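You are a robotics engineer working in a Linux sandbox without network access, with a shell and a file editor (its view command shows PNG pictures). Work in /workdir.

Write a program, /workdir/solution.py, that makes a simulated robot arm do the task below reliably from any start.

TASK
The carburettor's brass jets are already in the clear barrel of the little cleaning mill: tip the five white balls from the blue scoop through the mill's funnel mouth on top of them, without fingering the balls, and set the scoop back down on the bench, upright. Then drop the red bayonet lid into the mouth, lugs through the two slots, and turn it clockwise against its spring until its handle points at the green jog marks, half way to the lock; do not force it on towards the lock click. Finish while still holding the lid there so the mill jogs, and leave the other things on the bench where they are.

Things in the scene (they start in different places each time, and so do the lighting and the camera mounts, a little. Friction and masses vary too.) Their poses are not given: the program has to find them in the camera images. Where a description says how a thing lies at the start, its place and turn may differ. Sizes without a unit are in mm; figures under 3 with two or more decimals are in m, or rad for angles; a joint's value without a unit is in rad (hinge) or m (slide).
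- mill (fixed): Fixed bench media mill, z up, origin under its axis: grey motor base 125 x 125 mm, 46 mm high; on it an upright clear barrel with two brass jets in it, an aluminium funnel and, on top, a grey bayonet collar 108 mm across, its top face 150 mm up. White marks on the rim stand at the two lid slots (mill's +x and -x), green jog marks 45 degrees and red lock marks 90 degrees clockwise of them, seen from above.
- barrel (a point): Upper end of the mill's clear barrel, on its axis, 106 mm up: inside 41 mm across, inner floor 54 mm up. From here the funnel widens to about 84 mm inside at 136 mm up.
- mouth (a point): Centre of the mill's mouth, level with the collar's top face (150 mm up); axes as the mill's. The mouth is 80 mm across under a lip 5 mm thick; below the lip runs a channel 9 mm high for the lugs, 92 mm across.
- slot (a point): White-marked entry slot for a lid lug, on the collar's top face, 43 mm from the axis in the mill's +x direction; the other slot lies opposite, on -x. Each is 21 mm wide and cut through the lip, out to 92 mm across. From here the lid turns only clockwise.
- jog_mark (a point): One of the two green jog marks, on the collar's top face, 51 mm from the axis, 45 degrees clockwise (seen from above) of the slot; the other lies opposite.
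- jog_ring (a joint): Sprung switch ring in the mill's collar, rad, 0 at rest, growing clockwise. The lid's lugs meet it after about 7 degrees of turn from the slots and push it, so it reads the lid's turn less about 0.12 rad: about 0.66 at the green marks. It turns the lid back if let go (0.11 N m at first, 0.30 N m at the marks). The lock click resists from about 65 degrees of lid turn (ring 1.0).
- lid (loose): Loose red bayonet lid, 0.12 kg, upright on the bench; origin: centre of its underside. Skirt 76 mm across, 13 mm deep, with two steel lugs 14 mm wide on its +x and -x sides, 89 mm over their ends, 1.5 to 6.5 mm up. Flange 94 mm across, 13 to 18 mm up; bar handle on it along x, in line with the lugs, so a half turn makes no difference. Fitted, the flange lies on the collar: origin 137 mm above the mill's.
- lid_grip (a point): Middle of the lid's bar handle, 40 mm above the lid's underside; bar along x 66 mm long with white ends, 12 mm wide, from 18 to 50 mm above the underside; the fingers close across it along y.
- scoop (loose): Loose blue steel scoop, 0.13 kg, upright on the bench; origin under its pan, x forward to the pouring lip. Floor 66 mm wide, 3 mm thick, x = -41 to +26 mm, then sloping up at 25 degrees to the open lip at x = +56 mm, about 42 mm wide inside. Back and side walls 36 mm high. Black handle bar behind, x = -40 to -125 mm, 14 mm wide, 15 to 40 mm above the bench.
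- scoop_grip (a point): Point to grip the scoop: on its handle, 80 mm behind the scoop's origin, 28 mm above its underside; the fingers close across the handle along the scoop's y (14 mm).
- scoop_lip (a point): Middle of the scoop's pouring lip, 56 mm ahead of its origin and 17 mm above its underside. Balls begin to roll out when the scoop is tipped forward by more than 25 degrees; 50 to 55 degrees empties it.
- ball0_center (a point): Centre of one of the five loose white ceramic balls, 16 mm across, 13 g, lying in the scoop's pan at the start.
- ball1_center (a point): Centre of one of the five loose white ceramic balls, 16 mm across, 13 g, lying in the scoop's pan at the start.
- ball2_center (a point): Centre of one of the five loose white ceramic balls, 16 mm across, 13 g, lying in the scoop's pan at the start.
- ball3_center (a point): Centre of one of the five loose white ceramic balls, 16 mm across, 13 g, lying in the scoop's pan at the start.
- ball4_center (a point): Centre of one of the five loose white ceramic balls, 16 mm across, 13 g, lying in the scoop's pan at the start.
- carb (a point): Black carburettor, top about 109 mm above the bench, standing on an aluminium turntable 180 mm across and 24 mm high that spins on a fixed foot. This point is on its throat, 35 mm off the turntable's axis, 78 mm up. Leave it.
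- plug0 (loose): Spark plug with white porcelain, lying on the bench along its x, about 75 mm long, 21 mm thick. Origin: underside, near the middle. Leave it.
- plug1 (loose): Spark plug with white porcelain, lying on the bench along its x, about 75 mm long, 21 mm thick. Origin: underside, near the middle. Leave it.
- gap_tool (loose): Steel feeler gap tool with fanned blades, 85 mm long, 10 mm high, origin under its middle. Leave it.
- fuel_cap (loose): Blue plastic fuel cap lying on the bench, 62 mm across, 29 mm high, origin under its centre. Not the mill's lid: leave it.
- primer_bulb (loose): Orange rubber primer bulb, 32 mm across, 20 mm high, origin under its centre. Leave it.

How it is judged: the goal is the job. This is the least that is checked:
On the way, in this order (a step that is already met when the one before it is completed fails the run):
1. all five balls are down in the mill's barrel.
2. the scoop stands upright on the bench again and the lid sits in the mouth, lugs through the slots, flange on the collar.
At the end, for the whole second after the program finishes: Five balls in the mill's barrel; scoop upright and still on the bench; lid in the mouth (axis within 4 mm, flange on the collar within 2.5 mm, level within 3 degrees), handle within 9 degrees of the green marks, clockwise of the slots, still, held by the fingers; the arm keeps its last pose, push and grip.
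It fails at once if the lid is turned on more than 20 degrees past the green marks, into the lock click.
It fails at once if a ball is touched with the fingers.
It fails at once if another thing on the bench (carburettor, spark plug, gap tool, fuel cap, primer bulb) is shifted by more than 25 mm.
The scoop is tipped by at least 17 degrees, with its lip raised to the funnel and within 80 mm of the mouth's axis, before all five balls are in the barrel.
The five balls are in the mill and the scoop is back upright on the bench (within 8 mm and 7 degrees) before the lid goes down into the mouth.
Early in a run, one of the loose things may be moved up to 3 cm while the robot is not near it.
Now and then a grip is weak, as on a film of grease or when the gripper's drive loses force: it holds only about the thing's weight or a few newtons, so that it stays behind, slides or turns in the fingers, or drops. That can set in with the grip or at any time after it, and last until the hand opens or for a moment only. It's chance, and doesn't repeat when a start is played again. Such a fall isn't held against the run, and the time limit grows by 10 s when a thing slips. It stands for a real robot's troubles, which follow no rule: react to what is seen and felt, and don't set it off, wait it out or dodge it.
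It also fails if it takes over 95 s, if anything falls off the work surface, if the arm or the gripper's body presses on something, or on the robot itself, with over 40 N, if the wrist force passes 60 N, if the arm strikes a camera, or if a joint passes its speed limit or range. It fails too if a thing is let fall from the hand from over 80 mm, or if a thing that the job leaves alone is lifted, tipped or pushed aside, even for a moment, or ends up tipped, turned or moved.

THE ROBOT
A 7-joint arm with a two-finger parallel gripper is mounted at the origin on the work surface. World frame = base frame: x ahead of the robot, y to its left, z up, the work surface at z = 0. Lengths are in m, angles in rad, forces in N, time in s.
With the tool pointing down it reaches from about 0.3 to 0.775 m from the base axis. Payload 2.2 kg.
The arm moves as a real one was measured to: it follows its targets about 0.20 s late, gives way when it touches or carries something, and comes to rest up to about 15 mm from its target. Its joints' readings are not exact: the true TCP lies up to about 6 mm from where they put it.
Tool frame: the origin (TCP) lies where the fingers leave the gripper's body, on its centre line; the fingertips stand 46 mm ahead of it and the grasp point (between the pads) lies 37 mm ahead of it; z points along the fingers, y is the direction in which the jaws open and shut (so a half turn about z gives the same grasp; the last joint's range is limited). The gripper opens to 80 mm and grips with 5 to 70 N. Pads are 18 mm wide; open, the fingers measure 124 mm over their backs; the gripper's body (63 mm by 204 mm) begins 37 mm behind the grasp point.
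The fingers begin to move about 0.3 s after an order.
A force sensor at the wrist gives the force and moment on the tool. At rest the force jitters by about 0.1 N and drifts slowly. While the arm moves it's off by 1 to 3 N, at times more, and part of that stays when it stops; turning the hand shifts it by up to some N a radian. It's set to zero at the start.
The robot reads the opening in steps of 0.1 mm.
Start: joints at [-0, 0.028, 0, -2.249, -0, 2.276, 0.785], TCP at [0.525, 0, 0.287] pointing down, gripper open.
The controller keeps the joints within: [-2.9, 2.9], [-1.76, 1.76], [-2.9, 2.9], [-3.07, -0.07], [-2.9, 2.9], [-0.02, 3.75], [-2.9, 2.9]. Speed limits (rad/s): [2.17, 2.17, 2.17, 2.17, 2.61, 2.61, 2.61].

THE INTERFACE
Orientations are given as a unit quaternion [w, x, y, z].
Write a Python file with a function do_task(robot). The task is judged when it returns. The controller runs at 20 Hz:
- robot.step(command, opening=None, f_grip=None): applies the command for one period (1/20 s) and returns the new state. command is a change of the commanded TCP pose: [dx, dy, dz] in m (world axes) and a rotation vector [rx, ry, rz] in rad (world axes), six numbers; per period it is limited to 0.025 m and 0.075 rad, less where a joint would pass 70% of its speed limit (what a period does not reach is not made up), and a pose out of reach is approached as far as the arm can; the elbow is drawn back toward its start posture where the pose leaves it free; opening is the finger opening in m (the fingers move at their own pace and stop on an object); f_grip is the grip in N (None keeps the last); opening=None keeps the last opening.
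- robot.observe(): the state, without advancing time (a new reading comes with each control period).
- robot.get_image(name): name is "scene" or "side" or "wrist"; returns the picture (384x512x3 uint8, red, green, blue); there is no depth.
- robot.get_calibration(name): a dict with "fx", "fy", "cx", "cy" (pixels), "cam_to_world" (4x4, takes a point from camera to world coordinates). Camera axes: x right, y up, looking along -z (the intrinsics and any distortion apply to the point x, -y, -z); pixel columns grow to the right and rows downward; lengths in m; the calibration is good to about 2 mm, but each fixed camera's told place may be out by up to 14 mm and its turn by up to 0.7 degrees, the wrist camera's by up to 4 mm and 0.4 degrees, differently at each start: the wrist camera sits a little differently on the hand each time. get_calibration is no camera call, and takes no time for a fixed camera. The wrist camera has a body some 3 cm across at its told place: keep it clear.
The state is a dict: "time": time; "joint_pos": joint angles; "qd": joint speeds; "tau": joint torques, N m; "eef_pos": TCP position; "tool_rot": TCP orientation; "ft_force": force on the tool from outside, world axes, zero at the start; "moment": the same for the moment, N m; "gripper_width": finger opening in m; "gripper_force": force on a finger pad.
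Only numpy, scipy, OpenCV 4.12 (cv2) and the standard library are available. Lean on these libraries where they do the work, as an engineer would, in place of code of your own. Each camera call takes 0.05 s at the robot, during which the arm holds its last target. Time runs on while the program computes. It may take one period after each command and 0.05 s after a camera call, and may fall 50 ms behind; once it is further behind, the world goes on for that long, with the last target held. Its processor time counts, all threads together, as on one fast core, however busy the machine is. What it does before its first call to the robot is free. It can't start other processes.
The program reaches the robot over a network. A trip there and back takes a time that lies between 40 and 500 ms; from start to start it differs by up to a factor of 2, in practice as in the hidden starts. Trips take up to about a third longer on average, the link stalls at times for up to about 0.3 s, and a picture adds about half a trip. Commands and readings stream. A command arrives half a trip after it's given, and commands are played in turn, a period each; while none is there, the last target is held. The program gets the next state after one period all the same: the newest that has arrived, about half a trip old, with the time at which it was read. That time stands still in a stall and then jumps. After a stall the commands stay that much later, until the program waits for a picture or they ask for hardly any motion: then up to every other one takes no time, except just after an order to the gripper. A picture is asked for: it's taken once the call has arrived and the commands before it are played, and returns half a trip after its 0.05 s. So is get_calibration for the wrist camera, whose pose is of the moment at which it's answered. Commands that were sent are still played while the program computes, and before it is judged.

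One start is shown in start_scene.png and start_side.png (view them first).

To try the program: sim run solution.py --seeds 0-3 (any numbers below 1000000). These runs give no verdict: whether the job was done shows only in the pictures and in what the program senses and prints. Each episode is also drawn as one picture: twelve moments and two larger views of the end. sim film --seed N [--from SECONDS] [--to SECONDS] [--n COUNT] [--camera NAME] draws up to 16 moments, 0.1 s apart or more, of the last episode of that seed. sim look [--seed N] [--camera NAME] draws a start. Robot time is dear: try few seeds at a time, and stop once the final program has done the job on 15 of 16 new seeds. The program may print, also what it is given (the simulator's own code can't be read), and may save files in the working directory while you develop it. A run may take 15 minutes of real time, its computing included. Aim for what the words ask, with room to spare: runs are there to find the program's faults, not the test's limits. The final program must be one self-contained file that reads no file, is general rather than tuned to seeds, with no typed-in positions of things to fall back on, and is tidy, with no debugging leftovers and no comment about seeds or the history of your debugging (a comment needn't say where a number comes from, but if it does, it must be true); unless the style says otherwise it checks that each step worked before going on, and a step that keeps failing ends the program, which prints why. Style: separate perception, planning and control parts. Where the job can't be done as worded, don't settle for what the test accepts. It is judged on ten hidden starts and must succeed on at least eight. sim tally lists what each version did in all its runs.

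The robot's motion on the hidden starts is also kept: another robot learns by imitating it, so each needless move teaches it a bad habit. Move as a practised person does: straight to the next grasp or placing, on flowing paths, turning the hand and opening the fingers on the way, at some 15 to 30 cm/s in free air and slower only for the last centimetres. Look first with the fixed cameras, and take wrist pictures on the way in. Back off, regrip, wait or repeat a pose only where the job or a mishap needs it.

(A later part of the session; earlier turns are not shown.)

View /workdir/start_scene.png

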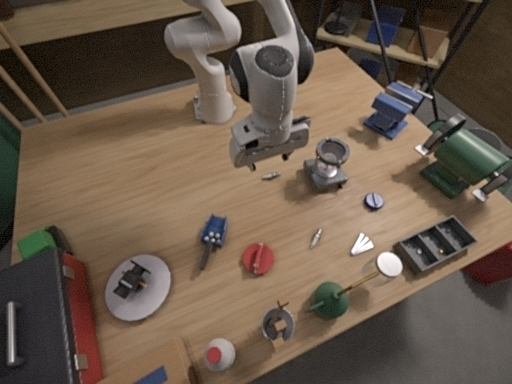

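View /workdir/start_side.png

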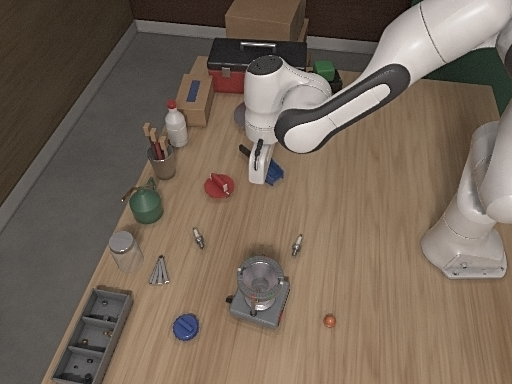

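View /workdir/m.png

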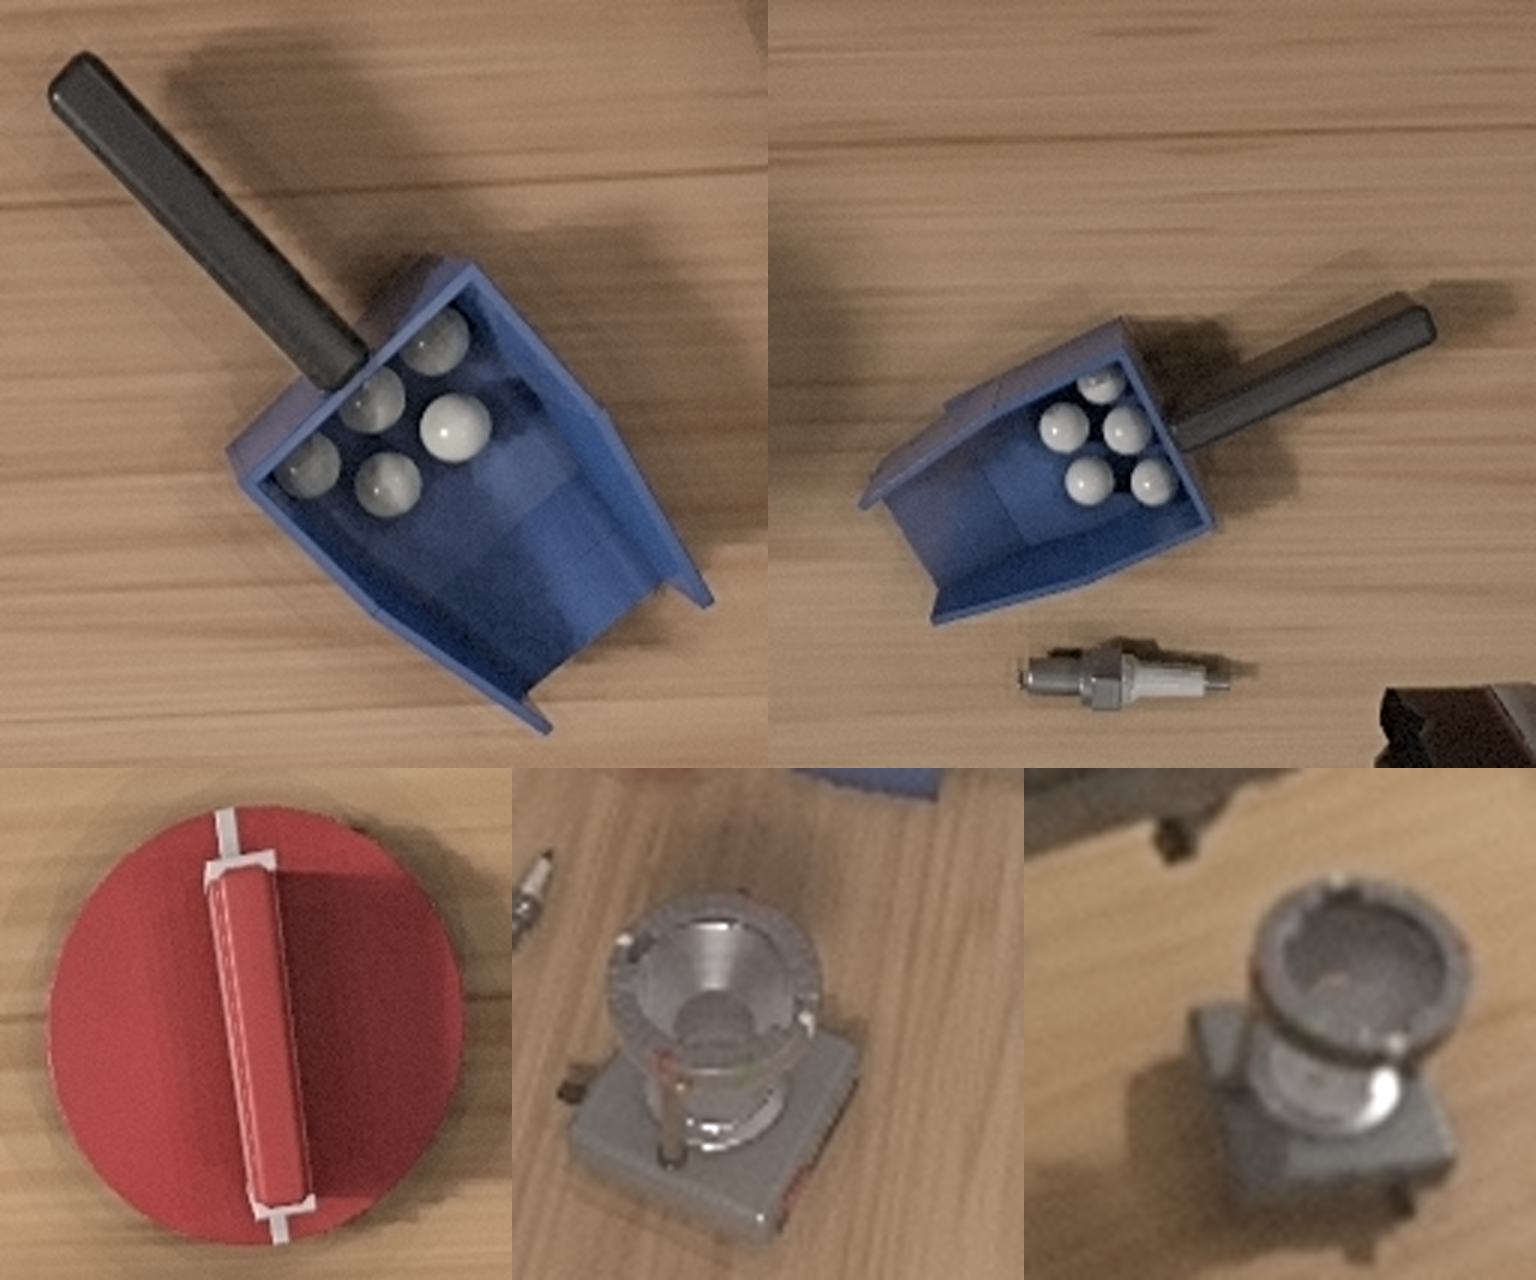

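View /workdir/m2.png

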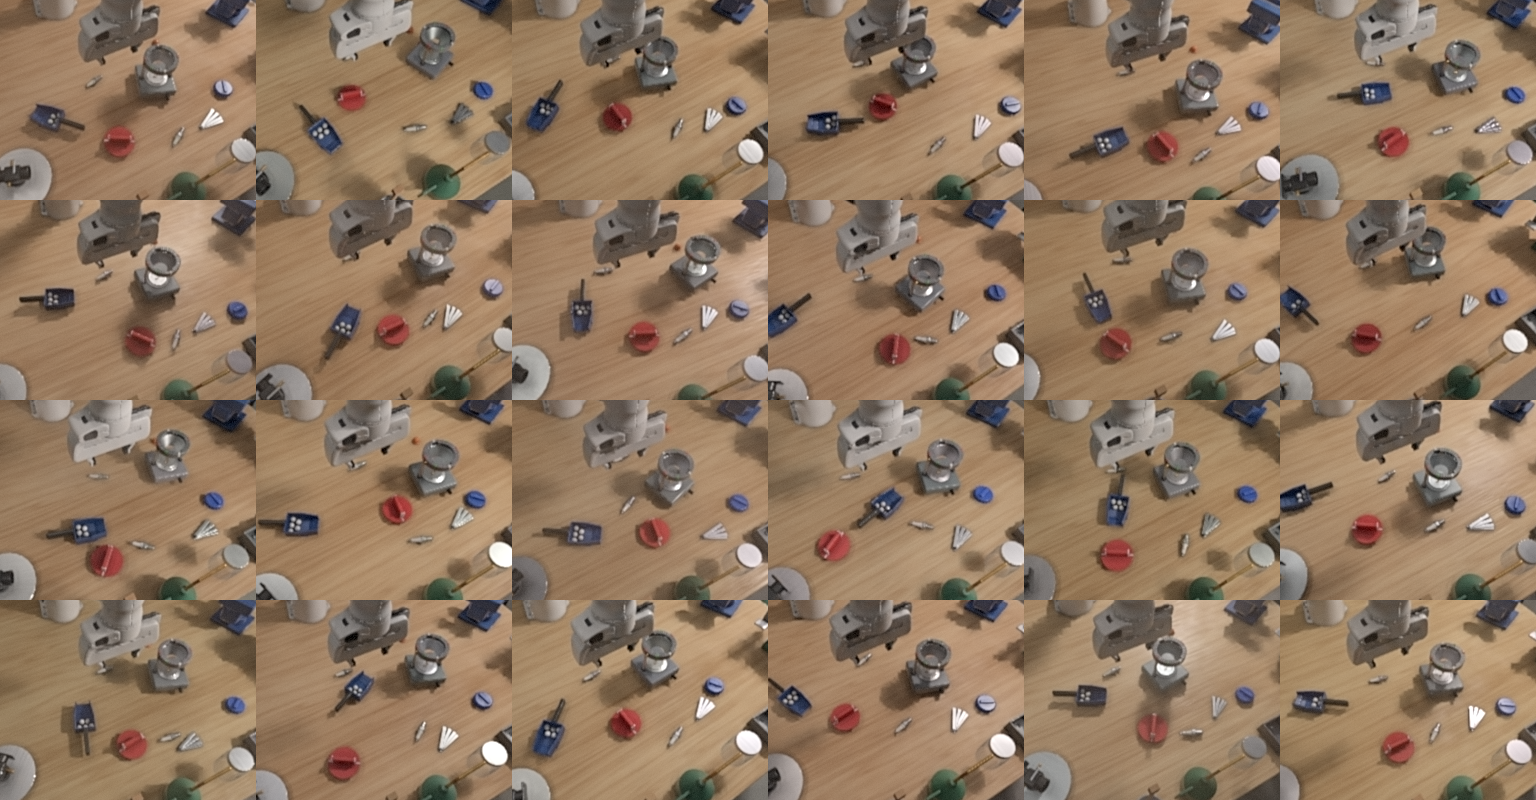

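```bash
cd /workdir; python3 - <<'E'
import pickle,cv2,numpy as np
L=lambda i,c:pickle.load(open(f'data/start{i}.pkl','rb'))[c][0]
rows=[]
for i in [1,10,22,12]:
    r=[]
    for c in ['scene','side','wrist']:
        im=cv2.GaussianBlur(L(i,c).astype(np.float32),(0,0),.8); s=im.sum(2)+10
        w=(im[...,0]-im[...,2])/s; m=np.median(w[100:300,100:400]); print(i,c,m.round(3),np.median(((im[...,0]-im[...,1])/s)[100:300,100:400]).round(3))
        red=np.clip(((im[...,0]-im[...,1])/s-.17)/.12,0,1); blue=np.clip(-w/.1,0,1)
        g=np.clip((.85-w/m)/.5,0,1)
        r.append(np.dstack([np.maximum(g,0),g*(1-blue),np.maximum(g*(1-blue),red)])*255)
    rows.append(np.hstack(r))
cv2.imwrite('m.png',np.vstack(rows))
E
```

View /workdir/m.png

```text
1 scene 0.155 0.071
1 side 0.139 0.07
1 wrist 0.156 0.076
10 scene 0.158 0.077
10 side 0.136 0.071
10 wrist 0.139 0.068
22 scene 0.131 0.063
22 side 0.119 0.058
22 wrist 0.111 0.052
12 scene 0.152 0.077
12 side 0.133 0.07
12 wrist 0.135 0.068
[ WARN:0@0.292] global loadsave.cpp:1063 imwrite_ Unsupported depth image for selected encoder is fallbacked to CV_8U.
```

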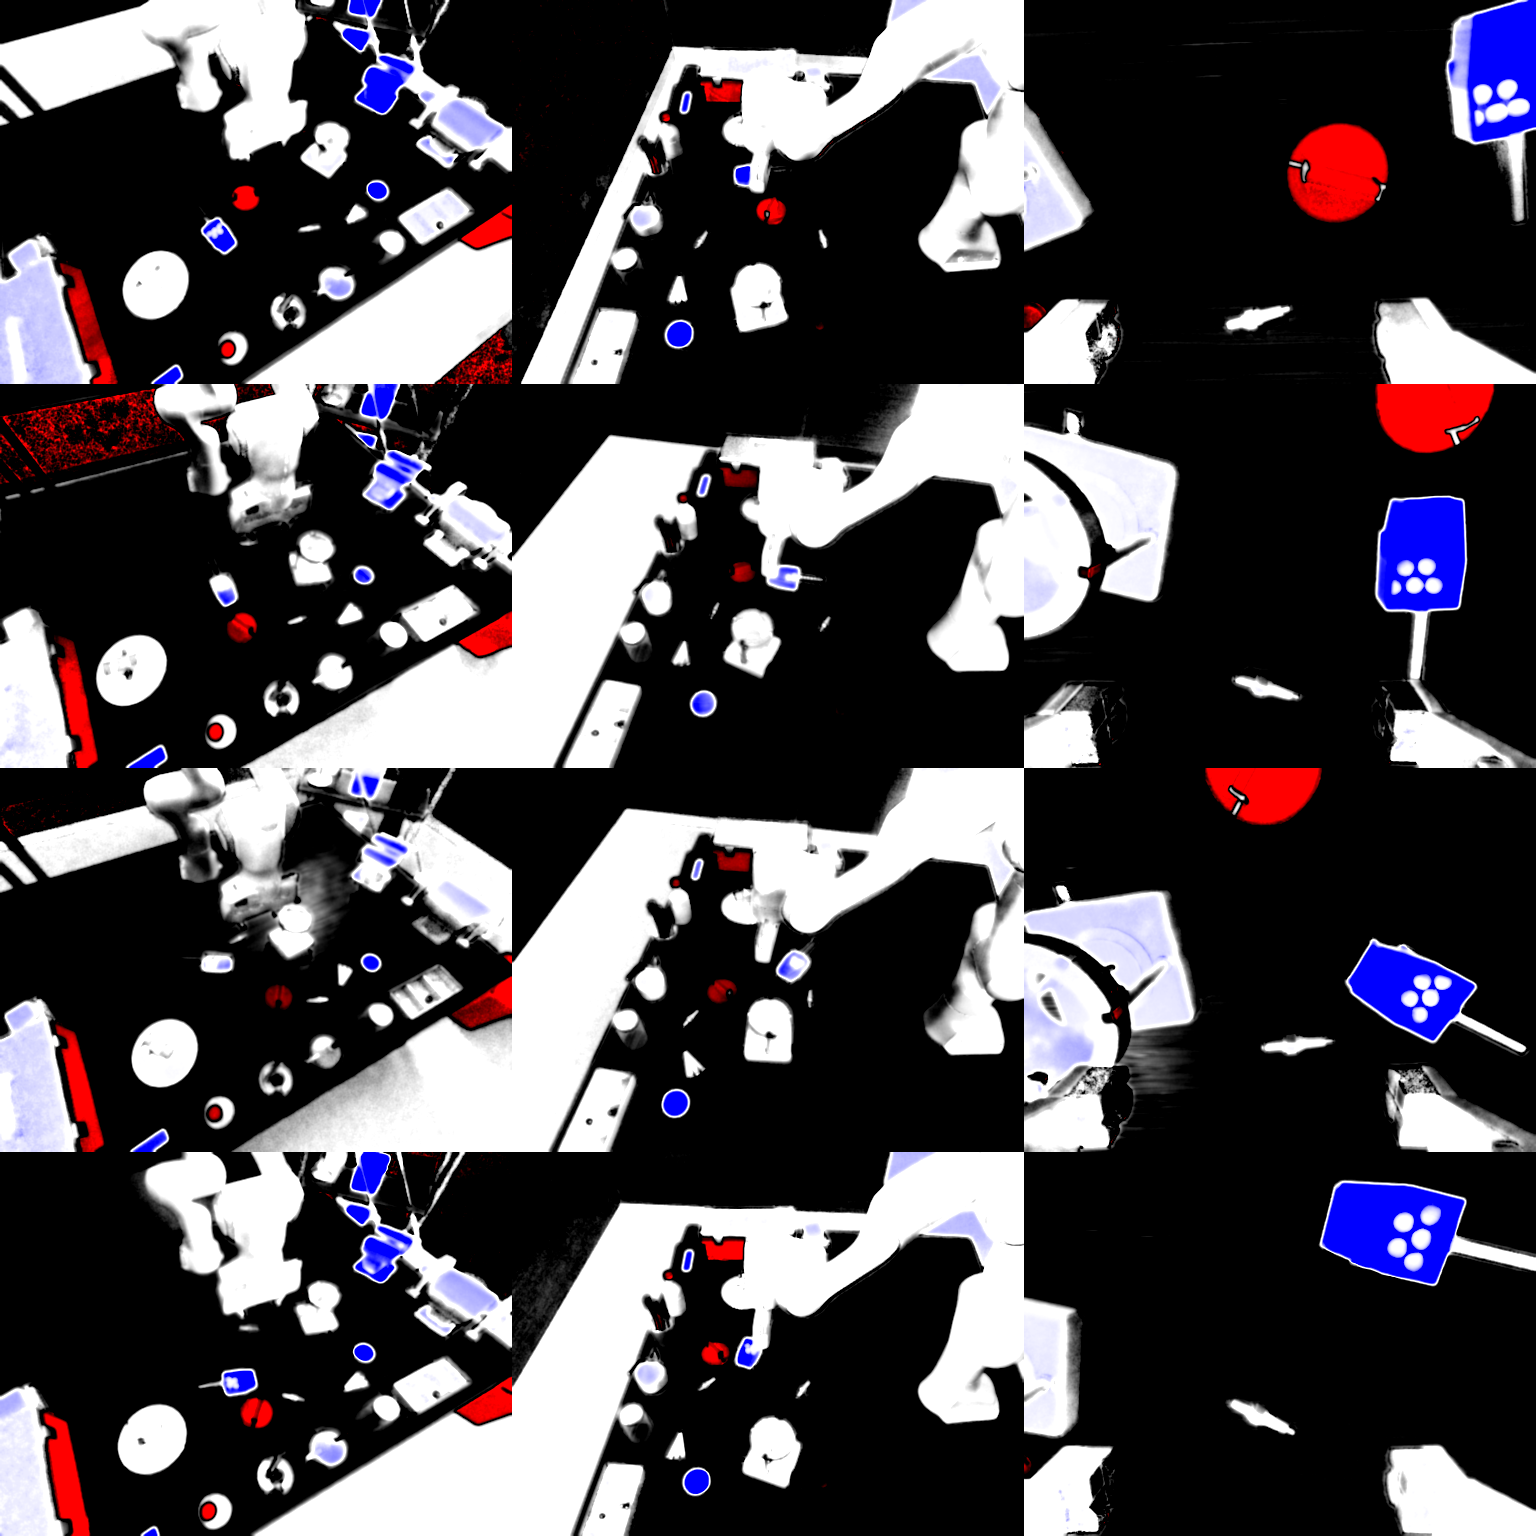

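```bash
cd /workdir; cat > part0.py <<'E'
"""Tip the balls from the scoop into the mill, then fit the lid and hold it at the jog marks.

The file has four parts: perception (pictures to poses), planning (poses to paths),
control (paths to robot commands) and the task that strings them together.
Poses are 4x4 matrices; lengths are in m unless multiplied by MM.
"""
from collections import deque
from dataclasses import dataclass
from functools import cached_property
from itertools import product

import cv2
import numpy as np
from scipy import ndimage
from scipy.optimize import least_squares
from scipy.spatial.transform import Rotation, Slerp

MM = 1e-3
DEG = np.pi / 180
UP = np.array([0.0, 0.0, 1.0])
inv = np.linalg.inv
norm = np.linalg.norm


class Failure(Exception):
    """A step that cannot be completed; the message says why."""


def pose(xyz=(0, 0, 0), rotvec=(0, 0, 0)):
    T = np.eye(4)
    T[:3, :3] = cv2.Rodrigues(np.array(rotvec, float))[0]
    T[:3, 3] = xyz
    return T


def upright(xyz, yaw):
    return pose(xyz, yaw * UP)


def pitched(angle):
    return pose(rotvec=(0, angle, 0))


def raised(T, height):
    return pose(height * UP) @ T


def apply(T, points):
    return points @ T[:3, :3].T + T[:3, 3]


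def rotvec_of(matrix):
    return Rotation.from_matrix(matrix[:3, :3]).as_rotvec()


def difference(target, T):
    """Shift and rotation vector, in world axes, that take T to target."""
    return np.r_[target[:3, 3] - T[:3, 3], rotvec_of(target[:3, :3] @ T[:3, :3].T)]


def displaced(T, change):
    """The inverse of difference: T shifted, and turned about its own origin."""
    out = pose(T[:3, 3] + change[:3], change[3:])
    out[:3, :3] = out[:3, :3] @ T[:3, :3]
    return out


def yaw_of(T):
    return np.arctan2(T[1, 0] - T[0, 1], T[0, 0] + T[1, 1])


def tilt_of(T):
    return np.arccos(np.clip(T[2, 2], -1, 1))


def wrap(angle, period=2 * np.pi):
    return (angle + period / 2) % period - period / 2


E
cat > part1.py <<'E'
# ---------------------------------------------------------------------------------------
# Perception
# ---------------------------------------------------------------------------------------

def box(x, y, z):
    """All combinations of the given coordinates (mm), as points in m."""
    return np.array(list(product(x, y, z)), float) * MM


def ring(radius, heights, count=48):
    """Points (m) on circles about the z axis; radius and heights in mm."""
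    a = np.arange(count) * 2 * np.pi / count
    return np.vstack([np.c_[radius * np.cos(a), radius * np.sin(a), np.full(count, z)]
                      for z in heights]) * MM


def join(*points):
    return np.vstack(points)


def turned(points, *degrees):
    return [apply(upright((0, 0, 0), d * DEG), points) for d in degrees]


@dataclass
class Outline:
    """Convex parts whose joint silhouette stands out from its background in one cue."""
    cue: str
    parts: list
    hidden_by: tuple = ()
    spacing: float = 5.0


@dataclass
class Shape:
    """What a thing looks like. A probe is (cue, weight, points): the cue is expected to be
    high at those points where the weight is positive, and low where it is negative."""
    name: str
    outlines: list
    probes: list
    round_probes: list = ()
    symmetry: float = np.pi


def scoop_shape():
    pan = box((-41, 12), (-33, 33), (0, 36))
    floor = box((-41, 26), (-30, 30), (0, 3))
    slope = join(box((26,), (-29, 29), (0, 3)), box((56,), (-22, 22), (14, 17)))
    wall = join(box((12,), (30, 33), (3, 36)), box((56,), (21, 24), (14, 36)))
    pan_parts = [pan, floor, slope, wall, wall * (1, -1, 1)]
    handle = join(box((-124, -40), (-7, 7), (17, 38)), box((-124, -40), (-5, 5), (15, 40)))
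    along = (-55, -70, -85, -100, -115)
    around = join(box((-30, 0, 30), (-58, 58), (20,)), box((78,), (-20, 0, 20), (20,)),
                  box((-62,), (-30, 30), (20,)))
    return Shape(
        "scoop",
        [Outline("cold", pan_parts, (handle,)), Outline("dark", [handle], pan_parts)],
        [("blue", 1.0, join(box((-35, -10, 15), (-28, 28), (28,)),
                            box((15, 30, 48), (-15, 0, 15), (18,)))),
         ("blue", -1.0, around),
         ("dark", 1.0, box(along, (-3, 3), (30,))),
         ("dark", -1.0, box(along, (-22, 22), (30,)))],
        [("blue", 1.0, join(ring(15, [20], 4), ring(30, [20], 10))),
         ("blue", -1.0, ring(75, [20], 12))],
        2 * np.pi)


def lid_shape():
    bar = box((-33, 33), (-6, 6), (18, 50))
    pointers = turned(box((34, 47), (-1.75, 1.75), (18.3,)), 0, 180)
    disc = [("red", 1.0, join(ring(18, [25], 6), ring(38, [18], 12))),
            ("red", -1.0, ring(62, [18], 14))]
    white = join(box((-44, -38, 38, 44), (0,), (18,)), box((-33, 33), (0,), (28, 38, 48)))
    return Shape(
        "lid",
        [Outline("red", [ring(47, [13, 18], 72), ring(38, [0]), bar]),
         Outline("pale", pointers, (bar,), 2.0)],
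        disc + [("pale", 0.5, white)], disc)


def mill_shape():
    base = join(box((-62.5, 62.5), (-58, 58), (0, 43)), box((-58, 58), (-62.5, 62.5), (0, 43)),
                box((-59, 59), (-59, 59), (46,)))
    collar = ring(54, [134, 150], 72)
    column = ring(44, [46, 134])
    top = ("cold", 1.0, join(ring(46, [150], 12), ring(20, [150], 4)))
    sides = join(*turned(box((76,), (-45, 0, 45), (20,)), 0, 90, 180, 270))
    return Shape(
        "mill",
        [Outline("cold", [base, collar], (column,))],
        [top, ("cold", 1.0, box((-54, 0, 54), (-54, 0, 54), (40,))), ("cold", -1.5, sides),
         ("cold", -0.5, ring(68, [150], 12))],
        [top, ("cold", 1.0, ring(52, [40], 12)), ("cold", -1.5, ring(105, [30], 16)),
         ("cold", -0.5, ring(72, [150], 12))],
        np.pi / 2)


def collar_shape():
    """The mill as the wrist camera sees it from close above: its rim and its marks."""
    mark = box((47.5, 54.5), (-3.5, 3.5), (150.5,))
    spot = box((49, 53), (-2, 2), (150.5,))
    beside = box((51,), (-8, 8), (150,))
    cues = {"white": 0, "green": -45, "red": -90}
    outlines = [Outline(cue, turned(mark, a, a + 180), spacing=2.0) for cue, a in cues.items()]
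    probes = [(cue, weight, join(*turned(points, a, a + 180)))
              for cue, a in cues.items() for weight, points in ((1.0, spot), (-1.0, beside))]
    base = MILL.outlines[0].parts[0]
    return Shape("collar", outlines + [Outline("cold", [ring(54, [134, 150], 72)], (base,))],
                 probes)


SCOOP, LID, MILL = scoop_shape(), lid_shape(), mill_shape()
COLLAR = collar_shape()


class View:
    """One picture with its camera pose, and colour cues from 0 to 1 worked out on demand."""

    def __init__(self, image, calibration, camera, wood=None):
        self.rgb = cv2.GaussianBlur(image.astype(np.float32), (0, 0), 0.7)
        self.focal = np.array([calibration["fx"], -calibration["fy"]])
        self.centre = np.array([calibration["cx"], calibration["cy"]])
        self.camera = np.array(camera, float)
        self.clear = np.ones(image.shape[:2], np.float32)
        self.r, self.g, self.b = cv2.split(self.rgb)
        self.total = self.r + self.g + self.b + 10
        self.wood = wood or self._wood_colour()

    def _wood_colour(self):
        """Warmth and brightness of the bench, which fills most of the picture's middle."""
        middle = np.s_[96:288:4, 128:384:4]
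        total = self.total[middle]
        return (float(np.median((self.r[middle] - self.b[middle]) / total)),
                float(np.median(total)))

    @cached_property
    def warmth(self):
        return (self.r - self.b) / (self.total * self.wood[0])

    @cached_property
    def redness(self):
        return (self.r - self.g) / self.total

    @cached_property
    def cold(self):
        return np.clip((0.9 - self.warmth) / 0.5, 0, 1)

    @cached_property
    def blue(self):
        return np.clip((0.2 - self.warmth) / 0.5, 0, 1)

    @cached_property
    def red(self):
        return np.clip((self.redness - 0.11) / 0.09, 0, 1)

    @cached_property
    def pale(self):
        return np.clip((0.2 - self.redness) / 0.14, 0, 1)

    @cached_property
    def green(self):
        return np.clip(((self.g - cv2.max(self.r, self.b)) / self.total - 0.015) / 0.06, 0, 1)

    @cached_property
    def dark(self):
        return np.clip((0.95 - self.total / self.wood[1]) / 0.6, 0, 1) * (0.6 + 0.4 * self.cold)

    @cached_property
    def white(self):
        lowest = cv2.min(cv2.min(self.r, self.g), self.b)
        return np.clip((lowest / (cv2.blur(lowest, (51, 51)) + 5) - 1.1) / 0.4, 0, 1)

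    def project(self, points):
        local = apply(inv(self.camera), points)
        return self.centre + self.focal * local[..., :2] / np.maximum(-local[..., 2:], 1e-3)

    def pixels_per_metre(self, point):
        return self.focal[0] / norm(point - self.camera[:3, 3])

    @staticmethod
    def sample(picture, uv):
        """Values of a picture at a 2-D array of pixel positions; 0 outside it."""
        return cv2.remap(picture, uv.astype(np.float32), None, cv2.INTER_LINEAR)

    def silhouette(self, T, parts):
        mask = np.zeros(self.clear.shape, np.uint8)
        for part in parts:
            corners = np.round(self.project(apply(T, part)) * 16).astype(np.int32)
            cv2.fillConvexPoly(mask, cv2.convexHull(corners), 1, shift=4)
        return mask

    def hide(self, T, parts, margin=2):
        """Marks the pixels covered by parts as telling nothing about what lies behind."""
        mask = cv2.dilate(self.silhouette(T, parts), np.ones((2 * margin + 1,) * 2, np.uint8))
        self.clear = self.clear * (1 - mask)


def probe_scores(view, probes, poses):
    """How well each of an array of poses explains the view."""
    scores = np.zeros(len(poses))
    for cue, weight, points in probes:
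        world = points @ poses[:, :3, :3].transpose(0, 2, 1) + poses[:, None, :3, 3]
        values = view.sample(getattr(view, cue) * view.clear, view.project(world))
        scores += weight * values.mean(axis=1)
    return scores


def poses_around(T, reach, step, yaws):
    """Copies of T shifted over a square grid and turned by each of yaws: (yaw, shift, 4, 4)."""
    offsets = np.arange(-reach, reach + step / 2, step)
    poses = np.array([T @ upright((0, 0, 0), yaw) for yaw in yaws])
    poses = np.repeat(poses[:, None], len(offsets) ** 2, axis=1)
    poses[:, :, :2, 3] += np.array(list(product(offsets, offsets)))
    return poses


def search_near(shape, views, T, reach, step, yaws):
    """Best pose near T and its score. The views share the turn, but each may have its own
    shift, as their cameras' told places disagree."""
    poses = poses_around(T, reach, step, yaws)
    scores = np.array([probe_scores(v, shape.probes, poses.reshape(-1, 4, 4))
                       for v in views]).reshape(len(views), len(yaws), -1)
    turn = scores.max(axis=2).sum(axis=0).argmax()
    best = scores[:, turn].max(axis=1)
    found = poses[turn, scores[:, turn].argmax(axis=1)]
    result = found[0].copy()
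    result[:3, 3] = np.average(found[:, :3, 3], axis=0, weights=np.maximum(best, 0.01) ** 3)
    return result, best.mean()


def search_bench(shape, views):
    """Rough pose of a thing standing anywhere within the arm's reach."""
    step = 14 * MM
    x, y = np.meshgrid(np.arange(0.25, 0.8, step), np.arange(-0.5, 0.5, step))
    poses = np.tile(np.eye(4), (x.size, 1, 1))
    poses[:, 0, 3], poses[:, 1, 3] = x.ravel(), y.ravel()
    score = sum(ndimage.maximum_filter(
        probe_scores(v, shape.round_probes, poses).reshape(x.shape), 2) for v in views)
    score[(np.hypot(x, y) < 0.3) | (np.hypot(x, y) > 0.78)] = -np.inf
    yaws = np.arange(-shape.symmetry / 2, shape.symmetry / 2, 12 * DEG)
    candidates = []
    for _ in range(3):
        i = score.argmax()
        candidates.append(search_near(shape, views, poses[i], 24 * MM, 6 * MM, yaws))
        score[np.hypot(x - x.flat[i], y - y.flat[i]) < 0.07] = -np.inf
    return max(candidates, key=lambda c: c[1])


def inside_hull(hull, uv):
    edges = np.roll(hull, -1, axis=0) - hull
    offsets = uv[:, None] - hull
    return (edges[:, 0] * offsets[..., 1] - edges[:, 1] * offsets[..., 0] >= 0).all(axis=1)


def outline_points(view, T, outline):
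    """Points of the thing on its visible silhouette, their pixels and outward normals."""
    hulls = []
    for part in [*outline.parts, *outline.hidden_by]:
        uv = view.project(apply(T, part))
        order = cv2.convexHull(uv.astype(np.float32), returnPoints=False).ravel()
        hulls.append((part[order], uv[order]))
    points, normals = [], []
    for corners, uv in hulls[:len(outline.parts)]:
        edges = np.roll(uv, -1, axis=0) - uv
        lengths = norm(edges, axis=1)
        ends = np.cumsum(lengths)
        along = np.linspace(0, ends[-1], int(np.clip(ends[-1] / outline.spacing, 8, 300)),
                            endpoint=False)
        i = np.searchsorted(ends, along, side="right")
        back = ((ends[i] - along) / lengths[i])[:, None]
        points.append(back * corners[i] + (1 - back) * np.roll(corners, -1, axis=0)[i])
        normals.append(edges[i, ::-1] * (1, -1) / lengths[i, None])
    points, normals = np.vstack(points), np.vstack(normals)
    uv = view.project(apply(T, points))
    keep = view.sample(view.clear, uv[None])[0] > 0.99
    for _, hull in hulls:
        keep &= ~inside_hull(hull, uv + 1.5 * normals)
    return points[keep], uv[keep], normals[keep]


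def match_edges(view, T, outline, reach):
    """Looks along each outline normal for the edge at which the cue falls. Returns the matched
    points, their normals, the pixels from outline to edge, and how many were looked for."""
    points, uv, normals = outline_points(view, T, outline)
    if not len(points):
        return points, normals, np.zeros(0), 0
    span = int(np.clip(reach * view.pixels_per_metre(T[:3, 3]), 2, 40))
    steps = np.arange(-span - 3, span + 4)
    lines = uv[:, None] + steps[:, None] * normals[:, None]
    colour = view.sample(view.rgb, lines)
    cue = view.sample(getattr(view, outline.cue), lines)
    clear = view.sample(view.clear, lines) > 0.99
    gradient = norm(colour[:, 2:] - colour[:, :-2], axis=2)
    fall = (cue[:, :-6] + cue[:, 1:-5] - cue[:, 5:-1] - cue[:, 6:]) / 2
    before, here, after = gradient[:, 1:-3], gradient[:, 2:-2], gradient[:, 3:-1]
    usable = (fall > 0.22) & (here >= before) & (here > after) & clear[:, :-6] & clear[:, 6:]
    strength = usable * fall * np.sqrt(here) / (1 + 0.5 * (steps[3:-3] / span) ** 2)
    rows = np.flatnonzero(strength.max(axis=1) > 0)
    at = rows, strength[rows].argmax(axis=1)
    peak = 0.5 * (before[at] - after[at]) / (before[at] - 2 * here[at] + after[at])
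    return points[rows], normals[rows], at[1] - span + peak, len(points)


@dataclass
class Sighting:
    """A thing's pose with its spread (shift and turn, in the thing's axes) before the fit, and
    after the fit the share and number of its outline points that lie on an edge."""
    shape: Shape
    pose: np.ndarray
    spread: np.ndarray
    support: float = 0.0
    count: int = 0


def spread(shift_mm, turn_deg):
    return np.r_[np.multiply(shift_mm, MM), np.multiply(turn_deg, DEG)]


def fit(sightings, views, reaches_mm, camera_spreads=None):
    """Moves the things, and the cameras if they are given spreads, until the outlines lie on
    the edges in the pictures: one robust linearised step for each search reach."""
    scale = np.concatenate([s.spread for s in sightings] + (camera_spreads or []))
    moved = np.zeros(len(scale))
    for reach in reaches_mm:
        rows, gaps = [np.eye(len(scale))], [-moved]
        for i, s in enumerate(sightings):
            s.count = looked_for = 0
            for (j, view), outline in product(enumerate(views), s.shape.outlines):
                points, normals, gap, total = match_edges(view, s.pose, outline, reach * MM)
                s.count += int(np.sum(np.abs(gap) < 1.5))
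                looked_for += total
                to_camera = inv(view.camera) @ s.pose
                local = apply(to_camera, points)
                slope = normals * view.focal / -local[:, 2:]
                slope = np.c_[slope, np.sum(slope * local[:, :2], axis=1) / -local[:, 2]]
                own = slope @ to_camera[:3, :3]
                block = np.zeros((len(gap), len(scale)))
                block[:, 6 * i:6 * i + 6] = np.c_[own, np.cross(points, own)]
                if camera_spreads:
                    k = 6 * (len(sightings) + j)
                    block[:, k:k + 6] = -np.c_[slope, np.cross(local, slope)]
                rows.append(block * scale / 1.5)
                gaps.append(gap / 1.5)
            s.support = s.count / max(looked_for, 1)
        A, b = np.vstack(rows), np.concatenate(gaps)
        weights = np.ones(len(b))
        for _ in range(5):
            step = np.linalg.solve(A.T @ (A * weights[:, None]), A.T @ (b * weights))
            weights[len(scale):] = 1 / (1 + ((A @ step - b)[len(scale):] / 0.6) ** 2)
        moved += step
        changes = [pose(c[:3], c[3:]) for c in (step * scale).reshape(-1, 6)]
        for s, change in zip(sightings, changes):
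            s.pose = s.pose @ change
        for view, change in zip(views, changes[len(sightings):]):
            view.camera = view.camera @ change


ON_BENCH = spread((30, 30, 0.1), (0.1, 0.1, 20))
FIXED_CAMERA = spread((6, 6, 6), (0.3, 0.3, 0.3))
WRIST_CAMERA = spread((1, 1, 2), (0.2, 0.2, 0.2))


def survey(fixed_views, wrist_view):
    """Poses of mill, scoop and lid. The same fit corrects the fixed cameras' told poses, by what
    they see in common with the wrist camera."""
    sightings = []
    for shape in (MILL, SCOOP, LID):
        T, score = search_bench(shape, fixed_views)
        if score < 0.3:
            raise Failure(f"cannot find the {shape.name} on the bench")
        sightings.append(Sighting(shape, T, ON_BENCH))
    fit(sightings, fixed_views, (18, 10, 6), [FIXED_CAMERA] * len(fixed_views))
    fit(sightings, [*fixed_views, wrist_view], (22, 12, 6, 4, 3),
        [FIXED_CAMERA] * len(fixed_views) + [WRIST_CAMERA])
    return sightings


def finger_parts(opening):
    """The fingers in the tool frame, with a margin for the camera's place on the hand."""
    inner = opening / MM / 2 - 4
    finger = join(box((-13, 13), (inner, inner + 22), (50,)),
                  box((-15, 15), (inner, inner + 36), (5,)))
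    return [finger, finger * (1, -1, 1)]


E
cat > tools.py <<'E'
import pickle,cv2,numpy as np,time
def T_of(s):
    from scipy.spatial.transform import Rotation as R
    T=np.eye(4);T[:3,:3]=R.from_quat(np.roll(s['tool_rot'],-1)).as_matrix();T[:3,3]=s['eef_pos'];return T
def draw(S,view,sights,f=2,reach=3):
    im=cv2.resize(np.clip(view.rgb*(0.6+0.4*view.clear[...,None]),0,255).astype(np.uint8)[...,::-1],None,fx=f,fy=f,interpolation=cv2.INTER_CUBIC)
    for s in sights:
        for o in s.shape.outlines:
            p,uv,n=S.outline_points(view,s.pose,o)
            for u in uv: cv2.circle(im,tuple(np.round((u+.5)*f-.5).astype(int)),1,(0,255,255),-1)
            p,n,g,_=S.match_edges(view,s.pose,o,reach*1e-3)
            if len(p):
                for u in view.project(S.apply(s.pose,p))+n*g[:,None]: cv2.circle(im,tuple(np.round((u+.5)*f-.5).astype(int)),1,(0,160,0),-1)
    return im
E
cat > t1.py <<'E'
import sys; from tools import *
open('S.py','w').write(open('part0.py').read()+open('part1.py').read()); import S
np.set_printoptions(precision=1,suppress=True,linewidth=200)
out=[]
for i in range(24):
    D=pickle.load(open(f'data/start{i}.pkl','rb')); t=time.process_time()
    V=[S.View(D[n][0],D[n][1],D[n][1]['cam_to_world']) for n in ['scene','side','wrist']]
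    V[2].hide(T_of(D['wrist'][2]),S.finger_parts(.08))
    sg=S.survey(V[:2],V[2]); t=time.process_time()-t
    print(i,'%.2f'%t,*[f"{s.shape.name} {s.pose[:2,3]*1e3} {S.yaw_of(s.pose)/S.DEG:.0f} sc{S.search_bench(s.shape,V[:2])[1]:.2f} su{s.support:.2f}" for s in sg], 'd lid-mill %.0f'%(1e3*np.linalg.norm(sg[0].pose[:2,3]-sg[2].pose[:2,3])))
    out.append(np.hstack([draw(S,V[0],sg)[200:600,300:800],draw(S,V[1],sg)[260:660,300:800],cv2.resize(draw(S,V[2],sg),(533,400),interpolation=cv2.INTER_AREA)]))
cv2.imwrite('m.png',np.vstack([out[int(k)] for k in sys.argv[1:]]))
E
OMP_NUM_THREADS=1 python3 t1.py 0 1 3 22
```

View /workdir/m.png

```text
0 0.43 mill [516.5 158.4] -21 sc1.37 su0.52 scoop [ 492.8 -228.6] -135 sc1.10 su0.64 lid [664.2 -59.9] 62 sc1.10 su0.76 d lid-mill 264
1 0.37 mill [505.9 258.5] 22 sc1.44 su0.66 scoop [ 596.2 -192.3] 16 sc1.26 su0.50 lid [515.9 -62.1] 76 sc1.11 su0.70 d lid-mill 321
2 0.40 mill [482.2 159. ] -17 sc1.37 su0.67 scoop [ 453.3 -248.2] -49 sc1.48 su0.74 lid [573.5 -40.3] 8 sc1.12 su0.77 d lid-mill 219
3 0.38 mill [465.  160.2] 6 sc1.31 su0.45 scoop [ 531.  -208.3] -112 sc1.03 su0.68 lid [550.3 -12.7] 43 sc1.14 su0.79 d lid-mill 193
4 0.40 mill [553.9 196.4] -17 sc1.37 su0.52 scoop [ 604.3 -141.4] 93 sc1.01 su0.68 lid [674.8   5.2] 17 sc1.08 su0.72 d lid-mill 226
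5 0.37 mill [543.6 228.5] -11 sc1.41 su0.58 scoop [488.4 -54.5] 73 sc1.46 su0.77 lid [670.1 -69.8] -76 sc1.14 su0.75 d lid-mill 324
6 0.43 mill [510.9 176.5] -4 sc1.29 su0.58 scoop [ 441.3 -178.7] 72 sc1.31 su0.59 lid [686.1  16.7] 44 sc1.11 su0.69 d lid-mill 237
7 0.41 mill [524.3 247.8] -13 sc1.30 su0.53 scoop [ 577.8 -117.2] 123 sc1.16 su0.65 lid [665.5  -1.2] 81 sc1.12 su0.60 d lid-mill 286
8 0.40 mill [493.5 258.5] 13 sc1.37 su0.54 scoop [ 512.4 -165.3] -18 sc0.98 su0.68 lid [650.9  -6. ] 72 sc1.11 su0.77 d lid-mill 308
9 0.34 mill [546.  160.3] 14 sc1.40 su0.68 scoop [ 421.8 -293. ] -73 sc0.99 su0.67 lid [686.4 -24.5] -37 sc1.15 su0.66 d lid-mill 232
10 0.37 mill [556.  158.3] -14 sc1.36 su0.53 scoop [ 513.8 -136.6] 3 sc0.99 su0.73 lid [ 654.3 -132.9] 31 sc1.15 su0.78 d lid-mill 307
11 0.40 mill [469.5 189.6] -20 sc1.28 su0.47 scoop [ 383. -288.] -163 sc1.10 su0.71 lid [ 616.4 -134.3] 50 sc1.16 su0.74 d lid-mill 356
12 0.35 mill [481.3 253.6] -13 sc1.41 su0.67 scoop [ 597.4 -105.6] 77 sc1.34 su0.61 lid [704.  -89.1] -45 sc1.16 su0.61 d lid-mill 409
13 0.25 mill [547.1 239.7] -8 sc1.42 su0.71 scoop [ 489.6 -223.5] 59 sc1.13 su0.41 lid [594.2  69.3] -7 sc1.11 su0.71 d lid-mill 177
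14 0.39 mill [540.3 171.3] 18 sc1.35 su0.61 scoop [ 581.9 -168.8] 68 sc0.86 su0.37 lid [671.9  38.7] -7 sc1.16 su0.70 d lid-mill 187
15 0.42 mill [526.6 241.7] -19 sc1.47 su0.59 scoop [536.7  27.2] 104 sc1.31 su0.63 lid [ 582.4 -185.3] -60 sc0.97 su0.60 d lid-mill 431
16 0.41 mill [514.  181.9] -5 sc1.39 su0.51 scoop [528.4 -54.1] -34 sc1.39 su0.69 lid [ 664.4 -123.4] 63 sc1.13 su0.74 d lid-mill 340
17 0.38 mill [547.7 141.8] -4 sc1.31 su0.73 scoop [ 378.6 -297.1] -96 sc1.33 su0.77 lid [ 583.3 -133.4] 60 sc1.04 su0.77 d lid-mill 278
18 0.38 mill [495.2 222.6] -18 sc1.39 su0.59 scoop [ 541.1 -123.8] 163 sc1.06 su0.67 lid [679.7 -21.9] -85 sc1.19 su0.66 d lid-mill 306
19 0.38 mill [507.1 248.8] -19 sc1.43 su0.64 scoop [463.1   1.9] 116 sc1.36 su0.78 lid [ 683.6 -155.2] 58 sc1.14 su0.73 d lid-mill 441
20 0.37 mill [483.7 184.7] 2 sc1.32 su0.63 scoop [ 532.4 -243.5] -46 sc1.29 su0.74 lid [614.5 -16.3] 6 sc1.12 su0.75 d lid-mill 240
21 0.38 mill [534.4 216.7] -15 sc1.36 su0.42 scoop [ 415.5 -240.2] 22 sc1.48 su0.78 lid [ 547.5 -117.3] -81 sc1.15 su0.75 d lid-mill 334
22 0.32 mill [496.2 147.4] 10 sc1.20 su0.66 scoop [ 468.7 -134.9] 63 sc1.11 su0.71 lid [664.9   5.7] -33 sc1.19 su0.75 d lid-mill 220
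23 0.32 mill [523.5 215.3] -20 sc1.36 su0.33 scoop [ 399.7 -227.6] -124 sc1.28 su0.70 lid [673.9 -45.5] -92 sc1.15 su0.71 d lid-mill 301
```

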